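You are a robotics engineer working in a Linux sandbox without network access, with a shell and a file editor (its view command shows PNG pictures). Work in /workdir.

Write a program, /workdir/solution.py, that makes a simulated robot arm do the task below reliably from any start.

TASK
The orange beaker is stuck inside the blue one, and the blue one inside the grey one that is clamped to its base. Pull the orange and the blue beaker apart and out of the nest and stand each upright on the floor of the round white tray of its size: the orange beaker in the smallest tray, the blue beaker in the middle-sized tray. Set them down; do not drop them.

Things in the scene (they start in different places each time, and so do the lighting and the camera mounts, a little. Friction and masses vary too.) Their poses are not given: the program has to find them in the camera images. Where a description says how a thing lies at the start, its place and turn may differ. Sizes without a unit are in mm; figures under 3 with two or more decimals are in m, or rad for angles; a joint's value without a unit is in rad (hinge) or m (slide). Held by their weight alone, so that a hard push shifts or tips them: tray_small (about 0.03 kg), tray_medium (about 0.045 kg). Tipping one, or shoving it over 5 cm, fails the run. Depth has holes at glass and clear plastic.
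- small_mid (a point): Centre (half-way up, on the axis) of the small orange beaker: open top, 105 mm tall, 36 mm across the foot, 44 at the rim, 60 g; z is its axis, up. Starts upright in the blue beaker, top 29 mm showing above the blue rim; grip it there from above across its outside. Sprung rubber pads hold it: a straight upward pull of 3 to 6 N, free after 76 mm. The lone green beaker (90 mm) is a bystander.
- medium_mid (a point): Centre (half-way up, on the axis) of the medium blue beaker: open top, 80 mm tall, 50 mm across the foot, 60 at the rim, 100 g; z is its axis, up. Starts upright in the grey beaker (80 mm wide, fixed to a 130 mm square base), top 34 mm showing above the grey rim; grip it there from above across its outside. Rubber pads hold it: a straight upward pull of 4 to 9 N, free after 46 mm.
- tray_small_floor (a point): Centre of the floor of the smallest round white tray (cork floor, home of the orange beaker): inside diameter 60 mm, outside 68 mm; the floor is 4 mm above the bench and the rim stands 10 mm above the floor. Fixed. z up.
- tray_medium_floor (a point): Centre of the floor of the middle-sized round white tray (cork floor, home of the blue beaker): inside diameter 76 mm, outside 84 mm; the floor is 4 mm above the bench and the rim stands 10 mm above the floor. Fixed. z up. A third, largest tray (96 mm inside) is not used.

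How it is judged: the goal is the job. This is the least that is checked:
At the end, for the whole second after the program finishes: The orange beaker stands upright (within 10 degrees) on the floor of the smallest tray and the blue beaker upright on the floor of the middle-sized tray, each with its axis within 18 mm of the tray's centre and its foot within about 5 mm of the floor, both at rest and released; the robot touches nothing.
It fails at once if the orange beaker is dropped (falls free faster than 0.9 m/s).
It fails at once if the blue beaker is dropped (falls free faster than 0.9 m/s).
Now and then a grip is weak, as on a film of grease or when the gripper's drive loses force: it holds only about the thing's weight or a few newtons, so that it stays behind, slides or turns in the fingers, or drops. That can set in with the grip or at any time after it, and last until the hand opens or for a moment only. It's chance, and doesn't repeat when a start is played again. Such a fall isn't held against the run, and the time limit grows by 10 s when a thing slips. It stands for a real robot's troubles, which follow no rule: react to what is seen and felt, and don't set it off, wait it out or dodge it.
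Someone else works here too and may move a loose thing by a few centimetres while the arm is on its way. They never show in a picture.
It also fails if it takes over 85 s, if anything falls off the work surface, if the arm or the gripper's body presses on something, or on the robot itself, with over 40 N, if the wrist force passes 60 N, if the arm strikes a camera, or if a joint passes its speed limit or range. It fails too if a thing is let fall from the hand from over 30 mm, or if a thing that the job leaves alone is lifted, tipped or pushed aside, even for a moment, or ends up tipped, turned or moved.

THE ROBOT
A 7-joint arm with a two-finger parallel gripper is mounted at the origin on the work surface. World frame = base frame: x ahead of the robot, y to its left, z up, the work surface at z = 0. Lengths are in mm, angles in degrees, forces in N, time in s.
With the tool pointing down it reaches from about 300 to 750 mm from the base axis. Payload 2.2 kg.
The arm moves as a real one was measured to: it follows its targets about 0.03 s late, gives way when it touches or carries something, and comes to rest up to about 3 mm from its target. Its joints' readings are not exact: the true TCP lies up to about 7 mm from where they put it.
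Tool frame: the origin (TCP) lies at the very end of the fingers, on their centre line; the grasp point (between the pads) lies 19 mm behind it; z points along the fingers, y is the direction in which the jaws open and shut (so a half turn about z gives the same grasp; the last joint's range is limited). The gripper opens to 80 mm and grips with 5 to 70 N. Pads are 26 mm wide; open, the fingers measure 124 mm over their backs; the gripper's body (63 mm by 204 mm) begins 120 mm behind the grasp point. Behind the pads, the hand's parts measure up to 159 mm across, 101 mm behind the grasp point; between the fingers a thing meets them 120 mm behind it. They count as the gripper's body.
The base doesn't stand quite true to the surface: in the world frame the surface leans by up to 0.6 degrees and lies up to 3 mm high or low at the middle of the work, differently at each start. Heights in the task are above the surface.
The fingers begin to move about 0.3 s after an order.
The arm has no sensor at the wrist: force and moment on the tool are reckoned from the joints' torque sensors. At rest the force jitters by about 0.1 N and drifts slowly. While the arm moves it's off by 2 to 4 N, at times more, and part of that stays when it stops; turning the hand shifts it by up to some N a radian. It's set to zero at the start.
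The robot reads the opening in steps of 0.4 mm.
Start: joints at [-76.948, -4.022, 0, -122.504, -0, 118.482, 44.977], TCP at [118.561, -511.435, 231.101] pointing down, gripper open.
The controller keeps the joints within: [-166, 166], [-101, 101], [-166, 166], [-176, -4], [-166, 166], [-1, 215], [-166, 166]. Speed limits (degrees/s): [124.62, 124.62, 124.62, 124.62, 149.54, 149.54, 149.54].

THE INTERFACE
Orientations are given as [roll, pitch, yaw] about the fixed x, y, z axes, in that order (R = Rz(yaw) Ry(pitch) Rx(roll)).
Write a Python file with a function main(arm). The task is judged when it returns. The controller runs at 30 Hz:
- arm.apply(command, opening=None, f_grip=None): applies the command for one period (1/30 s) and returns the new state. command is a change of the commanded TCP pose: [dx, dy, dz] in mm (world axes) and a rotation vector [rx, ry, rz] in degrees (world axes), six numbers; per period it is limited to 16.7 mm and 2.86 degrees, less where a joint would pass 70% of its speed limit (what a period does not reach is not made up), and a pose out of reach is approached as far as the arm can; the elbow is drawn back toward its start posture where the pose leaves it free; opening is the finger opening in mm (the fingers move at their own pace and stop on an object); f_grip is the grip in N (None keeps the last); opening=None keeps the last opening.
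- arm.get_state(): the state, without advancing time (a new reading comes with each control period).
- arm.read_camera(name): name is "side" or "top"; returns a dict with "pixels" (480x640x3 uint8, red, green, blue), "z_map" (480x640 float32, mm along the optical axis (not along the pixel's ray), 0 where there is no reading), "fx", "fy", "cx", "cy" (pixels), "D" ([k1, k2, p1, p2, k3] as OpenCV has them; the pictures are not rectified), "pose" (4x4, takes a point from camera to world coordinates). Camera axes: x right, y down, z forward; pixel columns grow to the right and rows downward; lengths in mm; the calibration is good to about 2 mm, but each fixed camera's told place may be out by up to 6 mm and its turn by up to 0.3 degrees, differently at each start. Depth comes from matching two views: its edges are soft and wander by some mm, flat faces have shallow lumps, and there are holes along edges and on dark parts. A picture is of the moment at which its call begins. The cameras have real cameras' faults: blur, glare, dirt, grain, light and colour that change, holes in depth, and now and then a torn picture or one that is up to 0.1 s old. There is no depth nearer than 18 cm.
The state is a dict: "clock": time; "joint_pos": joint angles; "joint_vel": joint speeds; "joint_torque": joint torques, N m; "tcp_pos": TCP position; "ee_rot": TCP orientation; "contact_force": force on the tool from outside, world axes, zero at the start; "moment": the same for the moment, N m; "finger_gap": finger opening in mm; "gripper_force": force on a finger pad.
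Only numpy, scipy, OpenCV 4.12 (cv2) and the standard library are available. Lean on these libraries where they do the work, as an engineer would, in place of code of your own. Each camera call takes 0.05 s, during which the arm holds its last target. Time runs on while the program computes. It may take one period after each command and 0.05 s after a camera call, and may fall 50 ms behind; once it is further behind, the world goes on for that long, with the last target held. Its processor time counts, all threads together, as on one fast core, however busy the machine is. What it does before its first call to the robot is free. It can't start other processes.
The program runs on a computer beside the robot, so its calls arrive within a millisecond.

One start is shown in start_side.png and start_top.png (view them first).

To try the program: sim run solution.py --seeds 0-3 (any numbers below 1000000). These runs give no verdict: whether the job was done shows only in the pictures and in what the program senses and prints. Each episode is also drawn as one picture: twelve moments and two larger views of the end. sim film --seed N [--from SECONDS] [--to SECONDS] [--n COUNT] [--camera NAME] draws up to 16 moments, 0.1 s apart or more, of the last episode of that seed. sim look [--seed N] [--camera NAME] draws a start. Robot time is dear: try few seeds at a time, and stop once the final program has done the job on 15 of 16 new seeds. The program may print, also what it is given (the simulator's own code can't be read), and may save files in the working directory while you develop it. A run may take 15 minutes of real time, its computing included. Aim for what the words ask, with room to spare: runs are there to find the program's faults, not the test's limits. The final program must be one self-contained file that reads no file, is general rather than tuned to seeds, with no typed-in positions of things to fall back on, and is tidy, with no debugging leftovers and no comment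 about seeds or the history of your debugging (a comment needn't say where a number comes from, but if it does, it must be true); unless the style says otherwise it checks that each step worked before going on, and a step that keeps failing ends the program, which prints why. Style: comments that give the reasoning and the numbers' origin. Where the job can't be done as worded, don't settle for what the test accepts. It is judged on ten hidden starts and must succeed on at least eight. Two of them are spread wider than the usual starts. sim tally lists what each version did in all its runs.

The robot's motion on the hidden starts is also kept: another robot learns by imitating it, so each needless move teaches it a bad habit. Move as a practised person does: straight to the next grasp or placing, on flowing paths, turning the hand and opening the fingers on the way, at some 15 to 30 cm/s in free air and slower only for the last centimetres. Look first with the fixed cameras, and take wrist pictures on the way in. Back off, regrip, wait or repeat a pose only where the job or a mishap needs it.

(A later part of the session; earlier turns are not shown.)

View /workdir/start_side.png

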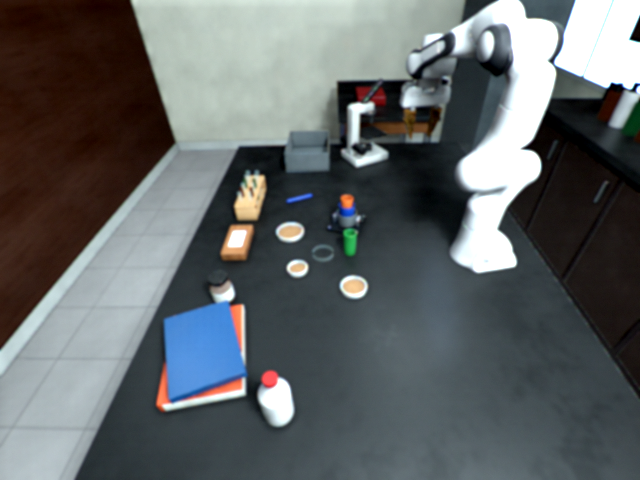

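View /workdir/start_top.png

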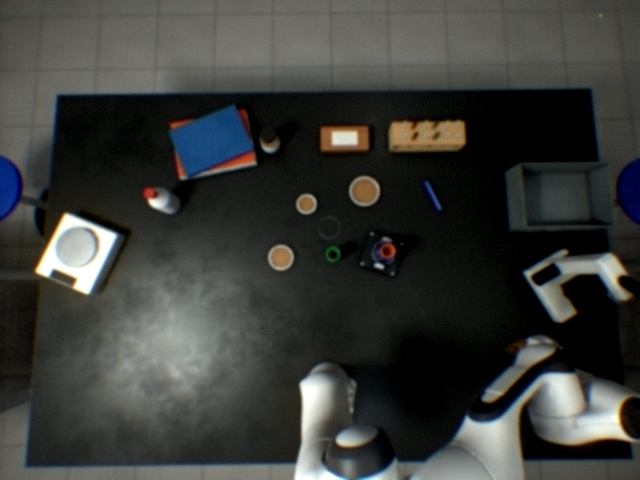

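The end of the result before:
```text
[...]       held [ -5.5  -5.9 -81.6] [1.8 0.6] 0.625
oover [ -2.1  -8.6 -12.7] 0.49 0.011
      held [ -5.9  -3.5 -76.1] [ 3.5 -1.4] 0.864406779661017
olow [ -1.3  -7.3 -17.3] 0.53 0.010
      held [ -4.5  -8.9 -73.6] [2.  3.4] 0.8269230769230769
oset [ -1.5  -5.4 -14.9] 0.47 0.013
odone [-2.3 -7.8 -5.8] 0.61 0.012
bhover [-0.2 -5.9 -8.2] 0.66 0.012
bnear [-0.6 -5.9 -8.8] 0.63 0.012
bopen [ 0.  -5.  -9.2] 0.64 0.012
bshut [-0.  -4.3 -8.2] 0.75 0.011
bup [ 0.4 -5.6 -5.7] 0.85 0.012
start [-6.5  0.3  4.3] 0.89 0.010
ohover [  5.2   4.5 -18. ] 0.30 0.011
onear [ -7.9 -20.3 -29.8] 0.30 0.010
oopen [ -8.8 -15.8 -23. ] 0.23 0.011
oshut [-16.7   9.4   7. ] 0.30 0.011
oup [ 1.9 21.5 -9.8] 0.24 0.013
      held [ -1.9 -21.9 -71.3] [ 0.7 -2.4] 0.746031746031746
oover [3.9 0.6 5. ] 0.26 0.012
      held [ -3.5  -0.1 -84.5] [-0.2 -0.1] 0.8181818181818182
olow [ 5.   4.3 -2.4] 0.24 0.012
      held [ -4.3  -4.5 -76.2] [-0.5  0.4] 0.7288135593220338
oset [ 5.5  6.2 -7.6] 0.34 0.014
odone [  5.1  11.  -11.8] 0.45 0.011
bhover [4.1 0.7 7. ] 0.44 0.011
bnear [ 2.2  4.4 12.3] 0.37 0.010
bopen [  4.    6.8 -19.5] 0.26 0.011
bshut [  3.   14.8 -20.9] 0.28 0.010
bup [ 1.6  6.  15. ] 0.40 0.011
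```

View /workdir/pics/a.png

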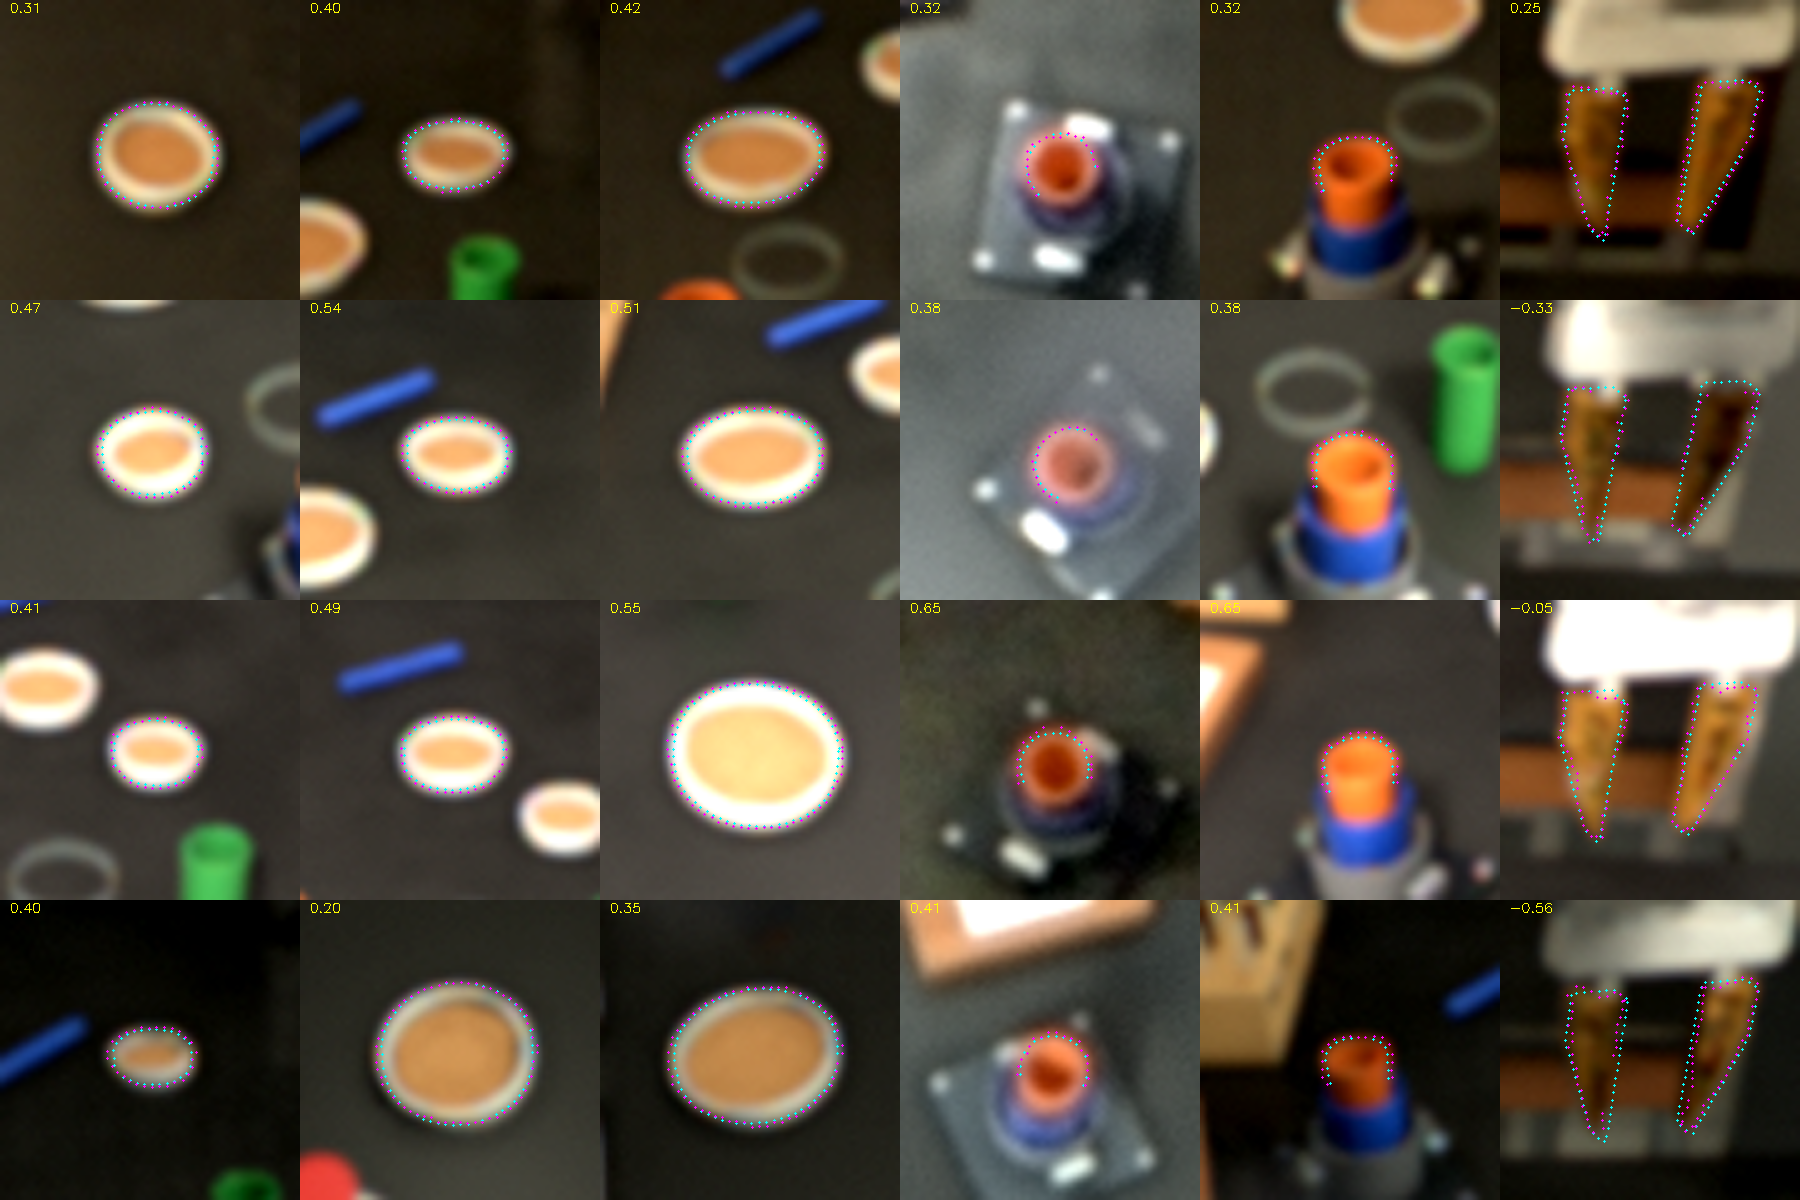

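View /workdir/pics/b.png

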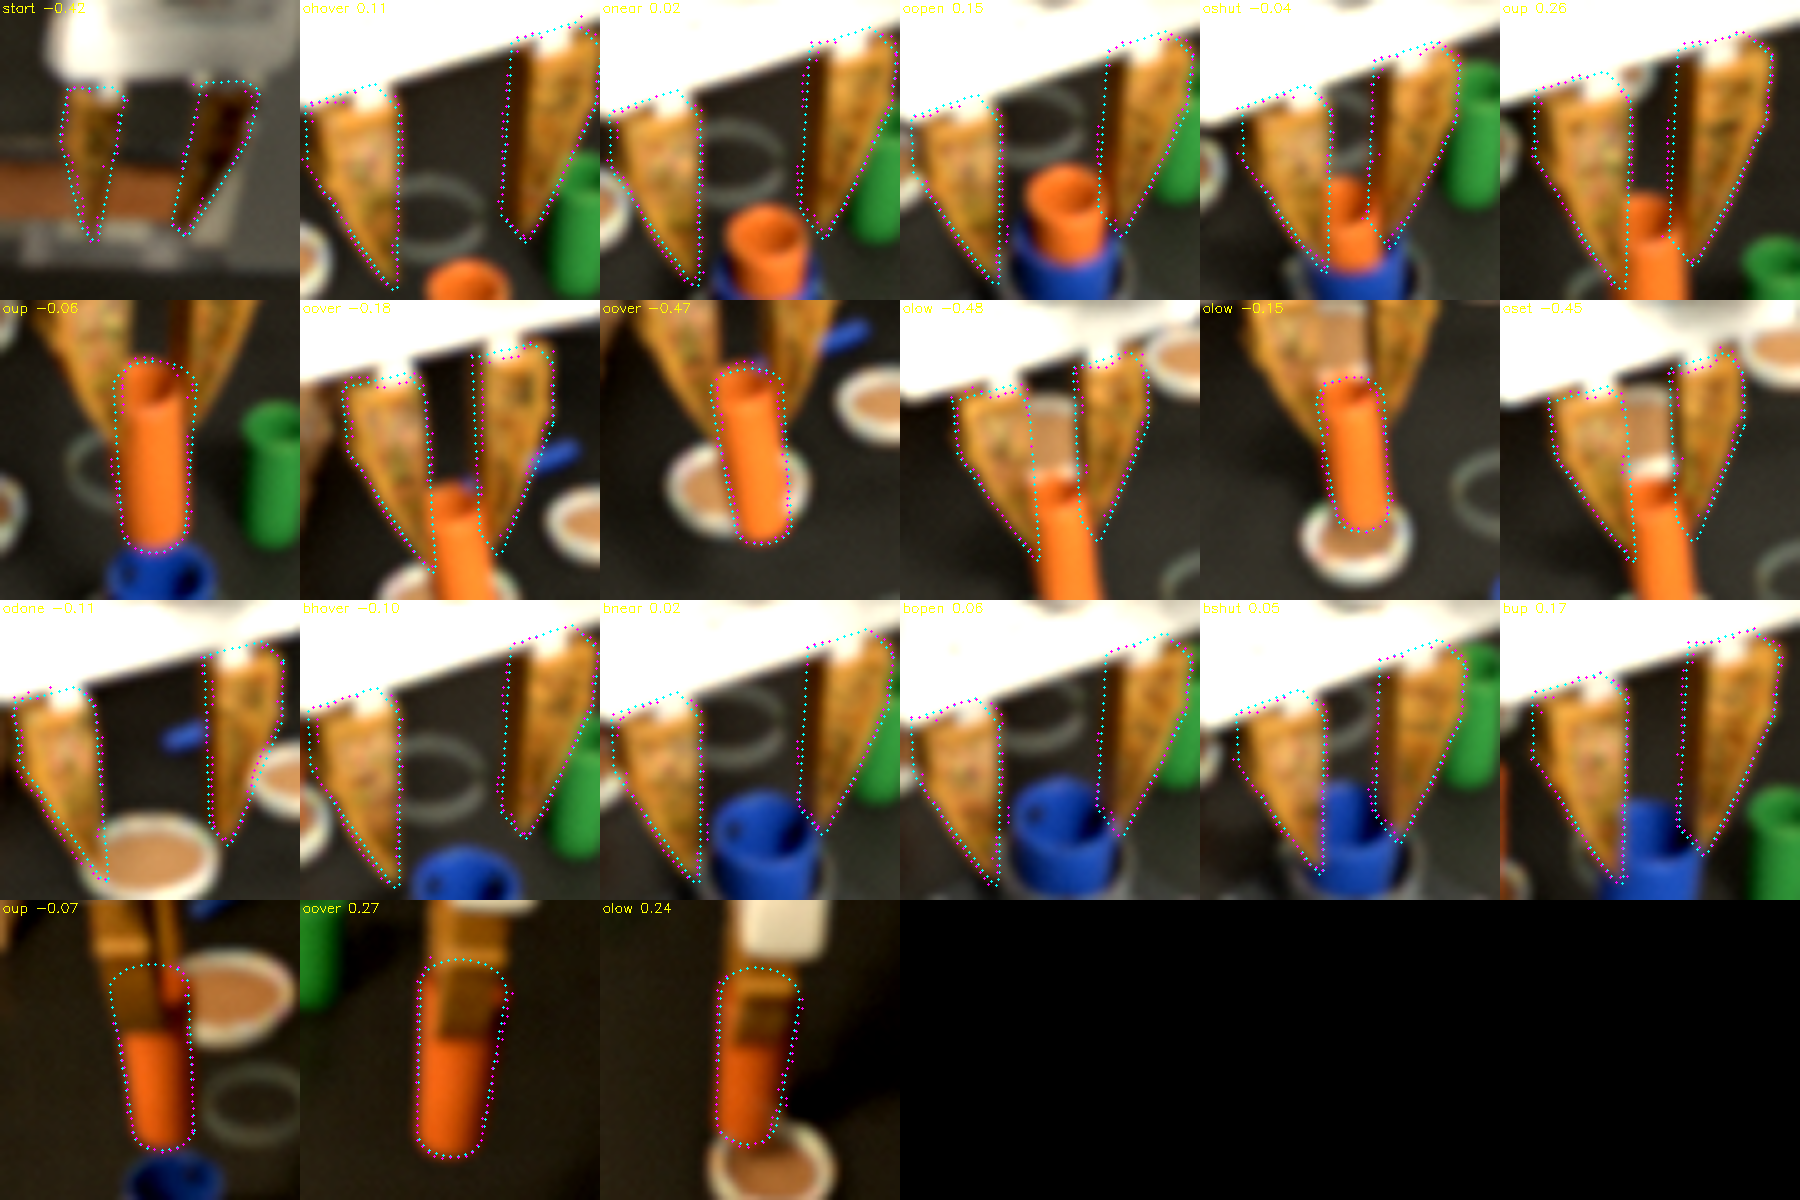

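```bash
cd /workdir; cat > dev/touch.py <<'E'
import numpy as np, pickle, time
def main(arm):
    log=[];pics=[]
    s=arm.get_state();cmd=np.r_[s['tcp_pos'],s['ee_rot'][2]]
    def step(d,**k):
        nonlocal s
        s=arm.apply([d[0],d[1],d[2],0,0,d[3]],**k);cmd[:]+=d;log.append((cmd.copy(),s))
    def move(t,T,**k):
        d=np.array(t,float)-cmd;n=int(T*30);u=np.linspace(0,1,n+1);u=3*u**2-2*u**3
        for a in np.diff(u): step(d*a,**k)
    def snap(n):
        step(np.zeros(4));pics.append((n,s,arm.read_camera('side')))
    snap('start')
    move([300,-330,150,-90],1.3);move(cmd,.2);snap('h150');snap('h150')
    move([300,-330,80,-90],.6);move(cmd,.2);snap('h80')
    move([300,-330,16,-90],.6);move(cmd,.2);snap('h16');f0=s['contact_force'][2]
    for i in range(60):
        step(np.array([0,0,-.5,0]))
        if s['contact_force'][2]-f0>6:break
    move(cmd,.1);snap('touch')
    move([300,-330,160,-90],.8)
    move([520,50,160,-90],1.8);move(cmd,.2);snap('mid');snap('mid')
    pickle.dump((log,pics),open('data/t_%d.pkl'%time.time_ns(),'wb'))
E
sim run dev/touch.py --seeds 0-2
python3 - <<'E'
import numpy as np
def fk(q):
    T=np.eye(4)
    for a,d,al,t in zip([0,0,0,82.5,-82.5,0,88],[333,0,316,0,384,0,0],np.radians([0,-90,90,90,-90,90,90]),np.radians(q)):
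        c,s,ca,sa=np.cos(t),np.sin(t),np.cos(al),np.sin(al)
        T=T@np.array([[c,-s,0,a],[s*ca,c*ca,-sa,-d*sa],[s*sa,c*sa,ca,d*ca],[0,0,0,1]])
    return T
T=fk([-76.948, -4.022, 0, -122.504, -0, 118.482, 44.977]);print(T, T[:3,:3].T@([118.561, -511.435, 231.101]-T[:3,3]))
E
```

```text
seed 0: ran (9.37 s)
  peaks (forces smoothed over 0.04 s; joint_speed as a share of its limit): {'wrist_N': 7.47, 'joint_speed': 0.43}
seed 1: ran (9.3 s)
  peaks (forces smoothed over 0.04 s; joint_speed as a share of its limit): {'wrist_N': 7.83, 'joint_speed': 0.43}
seed 2: ran (9.63 s)
  peaks (forces smoothed over 0.04 s; joint_speed as a share of its limit): {'wrist_N': 7.04, 'joint_speed': 0.45}; upsets: ['tray_small was moved 19 mm at 7.0 s']
seed 0 drawn, picture: /workdir/pics/film_9_0.png
seed 1 drawn, picture: /workdir/pics/film_9_1.png
seed 2 drawn, picture: /workdir/pics/film_9_2.png
3 run
[[-5.28808718e-01 -8.48741032e-01 -1.32517710e-16  1.18563263e+02]
 [-8.48741032e-01  5.28808718e-01  1.88003660e-17 -5.11435790e+02]
 [ 1.01862036e-16  7.09150756e-17 -1.00000000e+00  5.43400100e+02]
 [ 0.00000000e+00  0.00000000e+00  0.00000000e+00  1.00000000e+00]] [5.26253852e-04 2.33802018e-03 3.12299100e+02]
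```

```bash
cd /workdir; cat > dev/t2.py <<'E'
from t1 import *
def fingers2(gap,top,tip=3,knee=-82,back=39,front=-1):
    pts=lambda side:[(x*13,side*(gap/2+y),z) for x in (-1,1) for y,z in ((0,0),(tip,0),(back,knee),(back,top if x==front else -100),(0,top if x==front else -100))]
    return [Solid(np.array(pts(s),float)) for s in (-1,1)]
for f in sorted(glob.glob('data/t_*')):
    log,pics=pickle.load(open(f,'rb'))
    w=bench_plane(View('side',pics[0][2]))
    s=pics[5][1];print('touch reading',s['tcp_pos'],s['contact_force'],'=> z offset',w@np.r_[s['tcp_pos'][:2],1]-s['tcp_pos'][2])
    print([ (round(s['tcp_pos'][2],1),round(s['contact_force'][2],1)) for c,s in log if c[2]<12][:26:2])
    for n,s,c in pics:
        v=View('side',c);R=Rotation.from_euler('xyz',s['ee_rot'],degrees=True).as_matrix();o=[]
        for top in (-126,-130,-134):
            r=fit([v],(1,0,-1),fingers2(s['finger_gap'],top),s['tcp_pos'],R,(15,15,15),reach=20);o+=[r.pos-s['tcp_pos'],round(r.support,2)]
            if top==-130 and n in('start','h150','h16','mid','touch'):draw(v,n)
        print(n,*o)
sheet('pics/a.png',7)
E
python3 dev/t2.py
```

View /workdir/pics/a.png

```text
touch reading [ 299.7 -330.1   -0.7] [-2.   1.8  8.7] => z offset -2.5049459495291977
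[(np.float64(13.7), np.float64(-1.4)), (np.float64(12.5), np.float64(-1.1)), (np.float64(11.4), np.float64(0.4)), (np.float64(10.5), np.float64(0.9)), (np.float64(9.5), np.float64(0.3)), (np.float64(8.6), np.float64(-0.2)), (np.float64(7.6), np.float64(0.1)), (np.float64(6.5), np.float64(-0.2)), (np.float64(5.5), np.float64(0.3)), (np.float64(4.5), np.float64(-0.6)), (np.float64(3.5), np.float64(-0.5)), (np.float64(2.5), np.float64(-0.4)), (np.float64(1.5), np.float64(-0.0))]
start [-12.  -11.3  -2.5] 0.73 [-12.1 -11.9  -5.4] 0.76 [-12.3 -11.8  -6.7] 0.75
h150 [ -5.2 -12.7  -4.3] 0.78 [ -4.8 -12.3  -7.3] 0.76 [ -4.5 -12.5 -10.2] 0.69
h150 [ -4.6 -12.5  -5.7] 0.61 [ -4.5 -12.5  -7.1] 0.63 [ -4.3 -12.5  -9.8] 0.59
h80 [ -4.8 -10.8  -6.6] 0.87 [ -5.  -11.3  -9.9] 0.86 [ -5.  -11.3 -12. ] 0.86
h16 [ -3.9 -10.3  -3.6] 0.92 [ -4.  -10.5  -6.2] 0.89 [ -4.2 -10.7  -8.5] 0.84
touch [ -3.8 -10.4  -5.8] 0.83 [ -4.  -10.4  -8.2] 0.81 [ -3.8  -9.9 -10. ] 0.77
mid [ -0.4 -10.7  -6.6] 0.94 [ -0.2 -10.9  -9.6] 0.9 [ -0.3 -11.1  -7.8] 0.78
mid [ -0.2 -11.4  -6.5] 0.94 [ -0.1 -11.6  -9.7] 0.87 [ -0.2 -11.5 -12.6] 0.82
touch reading [ 299.6 -330.1   -1.8] [-1.4  1.8  6.7] => z offset -2.6824209713951843
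[(np.float64(13.1), np.float64(-0.4)), (np.float64(11.9), np.float64(-0.2)), (np.float64(10.9), np.float64(0.1)), (np.float64(10.0), np.float64(0.3)), (np.float64(9.1), np.float64(0.2)), (np.float64(8.1), np.float64(0.5)), (np.float64(7.0), np.float64(0.2)), (np.float64(6.0), np.float64(-0.3)), (np.float64(5.0), np.float64(-1.6)), (np.float64(4.0), np.float64(-1.6)), (np.float64(3.0), np.float64(-0.0)), (np.float64(2.0), np.float64(0.3)), (np.float64(1.0), np.float64(0.3))]
start [-6.2 -6.6 -1.3] 0.7 [-6.2 -6.9  1.9] 0.63 [-6.2 -7.4  0.2] 0.63
h150 [-4.7 -8.3 -9.7] 0.9 [ -4.6  -8.2 -11.5] 0.91 [ -4.6  -8.6 -13.6] 0.92
h150 [ -4.9  -8.7 -10.1] 0.91 [ -4.9  -8.8 -12.1] 0.91 [ -4.9  -8.6 -14. ] 0.92
h80 [-4.6 -7.6 -8.3] 0.98 [ -4.7  -8.1 -11.2] 0.97 [ -4.7  -8.3 -14. ] 0.93
h16 [-4.2 -4.7 -7.8] 0.95 [-4.2 -5.  -9.9] 0.96 [ -4.3  -5.2 -12.4] 0.92
touch [-4.7 -7.7 -8.9] 0.91 [ -4.6  -7.7 -11.8] 0.94 [ -4.6  -7.4 -13.6] 0.9
mid [ 0.  -6.7 -7. ] 0.91 [ 0.2 -6.7 -9.1] 0.91 [ 0.1 -6.7 -8.8] 0.89
mid [-0.  -7.  -7.8] 0.91 [  0.1  -7.  -10.4] 0.91 [ 0.1 -7.  -8.6] 0.85
touch reading [ 299.6 -330.1   -5.9] [-0.6  1.   7.4] => z offset -1.1494787399071589
[(np.float64(13.1), np.float64(1.9)), (np.float64(11.9), np.float64(1.7)), (np.float64(10.9), np.float64(1.9)), (np.float64(10.0), np.float64(1.0)), (np.float64(9.1), np.float64(1.7)), (np.float64(8.1), np.float64(1.6)), (np.float64(7.0), np.float64(2.2)), (np.float64(6.0), np.float64(2.2)), (np.float64(5.0), np.float64(1.7)), (np.float64(4.0), np.float64(2.5)), (np.float64(3.0), np.float64(1.8)), (np.float64(2.0), np.float64(2.9)), (np.float64(1.0), np.float64(2.3))]
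start [ 4.5  2.9 -3.8] 0.78 [ 4.3  2.9 -6.6] 0.75 [ 4.3  2.6 -5.4] 0.73
h150 [ 6.4  1.2 -6.2] 0.95 [ 6.4  1.2 -8.9] 0.93 [  6.4   0.6 -11.7] 0.91
h150 [ 6.7  2.4 -5.7] 0.93 [ 6.6  2.3 -8.3] 0.93 [  6.6   2.  -11. ] 0.9
h80 [ 7.   1.7 -6.7] 0.96 [ 6.9  1.6 -9.4] 0.97 [  6.9   1.6 -11.9] 0.92
h16 [ 8.   2.8 -5. ] 0.93 [ 8.   2.2 -8.4] 0.89 [  8.1   2.5 -10.8] 0.89
touch [ 8.3  1.6 -6.1] 0.95 [ 8.2  1.1 -7.8] 0.93 [ 8.1  1.1 -9.9] 0.9
mid [ 9.2  0.3 -5.5] 0.79 [ 9.2  0.8 -7.4] 0.72 [ 9.2  0.4 -8.6] 0.7
mid [ 8.9 -0.7 -6.5] 0.82 [ 8.9 -0.4 -8. ] 0.79 [ 9.  -0.8 -8.9] 0.69
```

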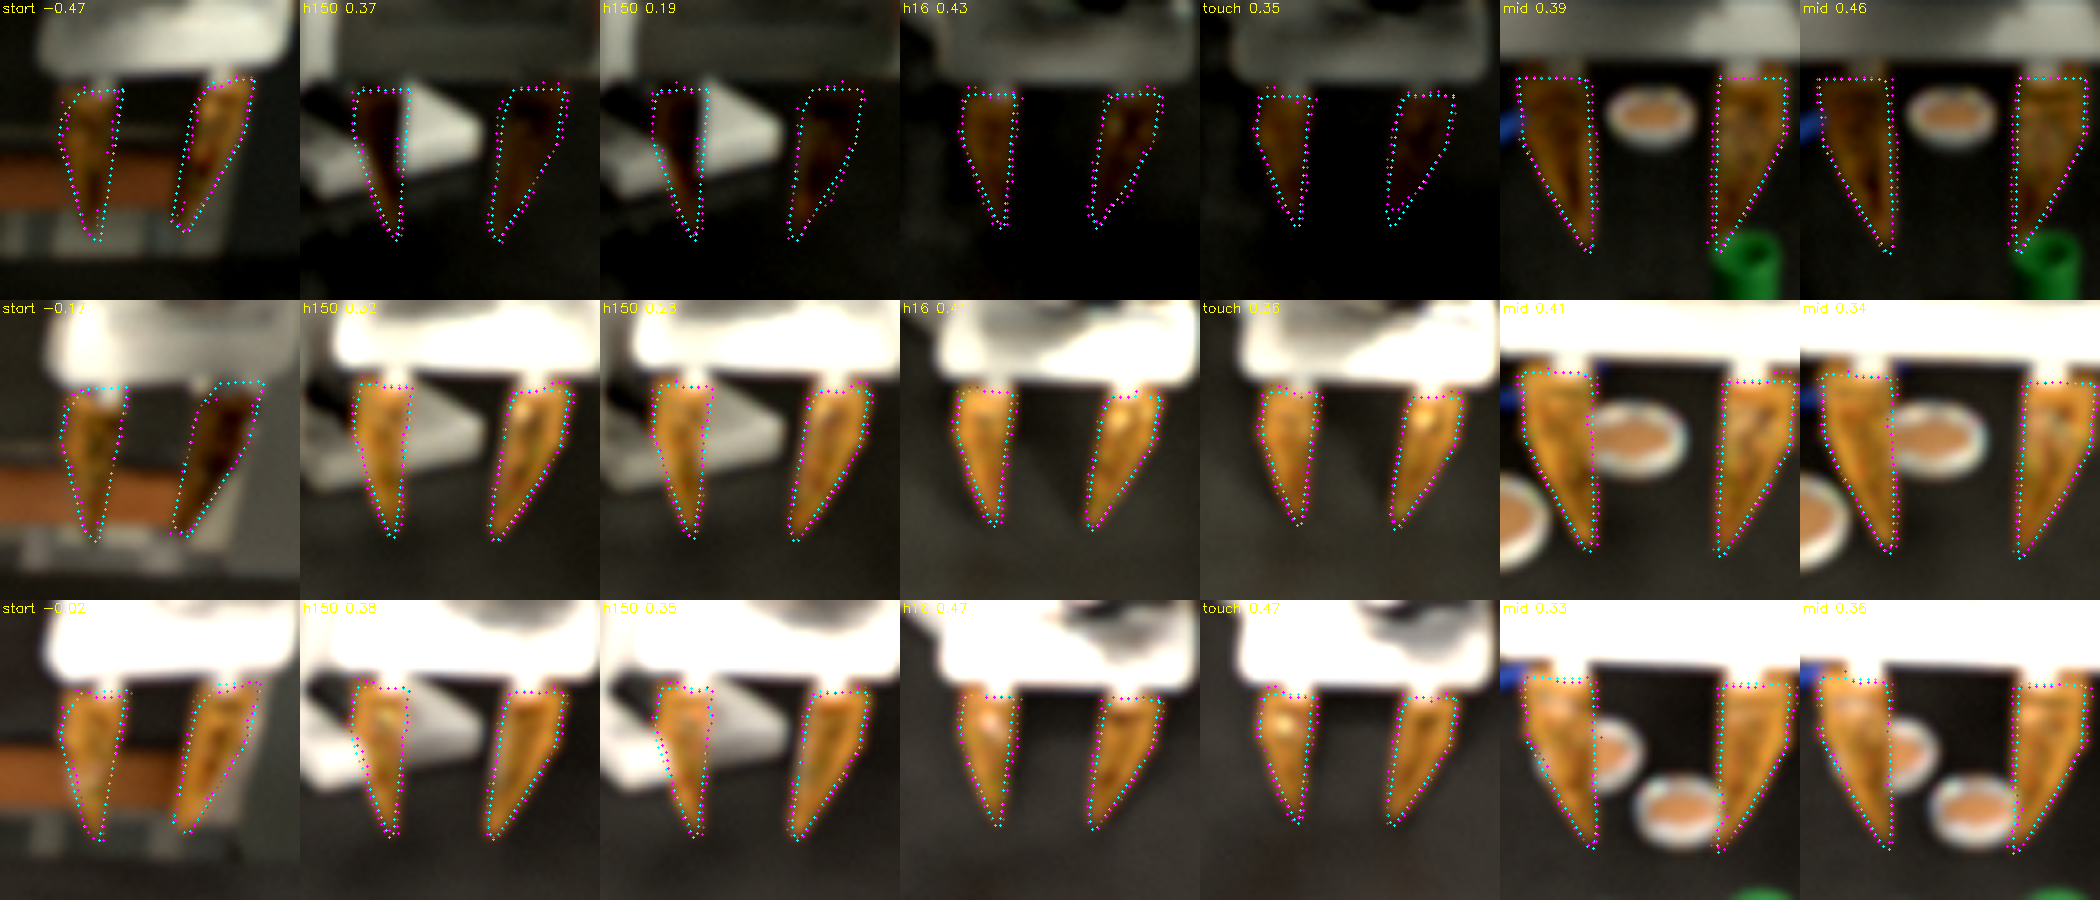

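```bash
cd /workdir; cat > dev/t3.py <<'E'
from t1 import *
def fingers2(gap,top,tip=3,knee=-82,back=39,rear=-105,front=-1):
    pts=lambda side:[(x*13,side*(gap/2+y),z) for x in (-1,1) for y,z in ((0,0),(tip,0),(back,knee),(back,top if x==front else rear),(0,top if x==front else rear))]
    return [Solid(np.array(pts(s),float)) for s in (-1,1)]
D=[]
for f in sorted(glob.glob('data/t_*')):
    log,pics=pickle.load(open(f,'rb'))
    v=View('side',pics[0][2]);w=bench_plane(v);s=pics[5][1]
    p=v.cloud().reshape(-1,3);p=p[(np.linalg.norm(p[:,:2]-[300,-330],axis=1)<70)&(abs(p[:,2])<25)]
    print(w@np.r_[s['tcp_pos'][:2],1]-s['tcp_pos'][2],np.median(p[:,2])-s['tcp_pos'][2])
    D.append((w@np.r_[s['tcp_pos'][:2],1]-s['tcp_pos'][2],pics))
for kw in (dict(top=-120),dict(top=-120,knee=-78),dict(top=-120,knee=-78,tip=4),dict(top=-120,knee=-80,tip=5,back=39.5),dict(top=-122,knee=-76,tip=4,back=39.5),dict(top=-122,knee=-76,tip=6,back=39.5),dict(top=-120,knee=-76,tip=4,rear=-120)):
  print(kw)
  for z,pics in D:
    o=[];su=[]
    for n,s,c in pics:
        v=View('side',c);R=Rotation.from_euler('xyz',s['ee_rot'],degrees=True).as_matrix()
        r=fit([v],(1,0,-1),fingers2(s['finger_gap'],**kw),s['tcp_pos'],R,(15,15,15),reach=20);o.append(r.pos[2]-s['tcp_pos'][2]-z);su.append(r.support)
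    print('  ',np.array(o),round(np.mean(su),3))
E
python3 dev/t3.py
```

```text
-2.5049459495291977 -1.6467631518217307
-2.6824209713951843 -2.1898250879869954
-1.1494787399071589 -1.5819385753409598
{'top': -120}
   [ 4.2  1.3  2.3  1.1  1.   1.4 -0.1 -0.1] 0.824
   [ 3.7 -2.8 -2.5 -1.7 -1.  -2.9 -1.4 -1.5] 0.881
   [-0.1 -1.1 -1.5 -1.3  0.7 -0.7 -1.6 -2.3] 0.899
{'top': -120, 'knee': -78}
   [4.8 1.5 2.2 1.1 1.6 2.1 0.2 0.3] 0.821
   [ 4.1 -2.4 -1.8 -1.4 -0.3 -2.1 -0.9 -1.1] 0.894
   [ 0.2 -0.6 -0.4 -1.2  0.9 -0.5 -1.2 -2.1] 0.895
{'top': -120, 'knee': -78, 'tip': 4}
   [4.7 1.5 2.1 1.3 2.3 2.7 0.4 0.4] 0.842
   [ 4.3 -2.1 -1.5 -0.7 -0.1 -1.8 -0.5 -0.9] 0.896
   [ 0.4 -0.1  0.2 -0.7  1.1 -0.5 -0.9 -1.9] 0.898
{'top': -120, 'knee': -80, 'tip': 5, 'back': 39.5}
   [5.2 2.3 3.3 1.1 2.4 2.7 0.7 0.8] 0.836
   [ 4.4 -1.9 -1.8 -0.4  0.5 -1.6  0.1 -0.6] 0.908
   [ 0.6  0.1  0.1 -0.3  1.8  0.1 -0.9 -1.4] 0.902
{'top': -122, 'knee': -76, 'tip': 4, 'back': 39.5}
   [ 4.   1.1  2.1  1.1  0.9  0.7 -0.1 -0. ] 0.827
   [ 3.7 -3.3 -3.  -2.3 -0.7 -2.4 -0.3 -1. ] 0.895
   [-0.8 -1.2 -0.8 -1.8  0.4 -0.7 -1.1 -1.5] 0.89
{'top': -122, 'knee': -76, 'tip': 6, 'back': 39.5}
   [4.2 2.1 2.3 0.9 1.9 3.4 0.6 0.7] 0.818
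   [ 6.3 -2.5 -2.2 -1.3  0.5 -1.9  0.7  0.1] 0.91
   [ 0.2 -0.9  0.   0.   1.   0.2  0.1 -0.5] 0.891
{'top': -120, 'knee': -76, 'tip': 4, 'rear': -120}
   [-0.5 -3.8 -3.1 -7.6 -3.7 -6.5 -1.2 -1.3] 0.775
   [ 4.4 -6.9 -7.7 -8.2 -5.9 -8.2 -5.3 -3.4] 0.828
   [-3.9 -7.6 -6.8 -8.7 -6.2 -6.3 -0.9 -1.5] 0.826
```

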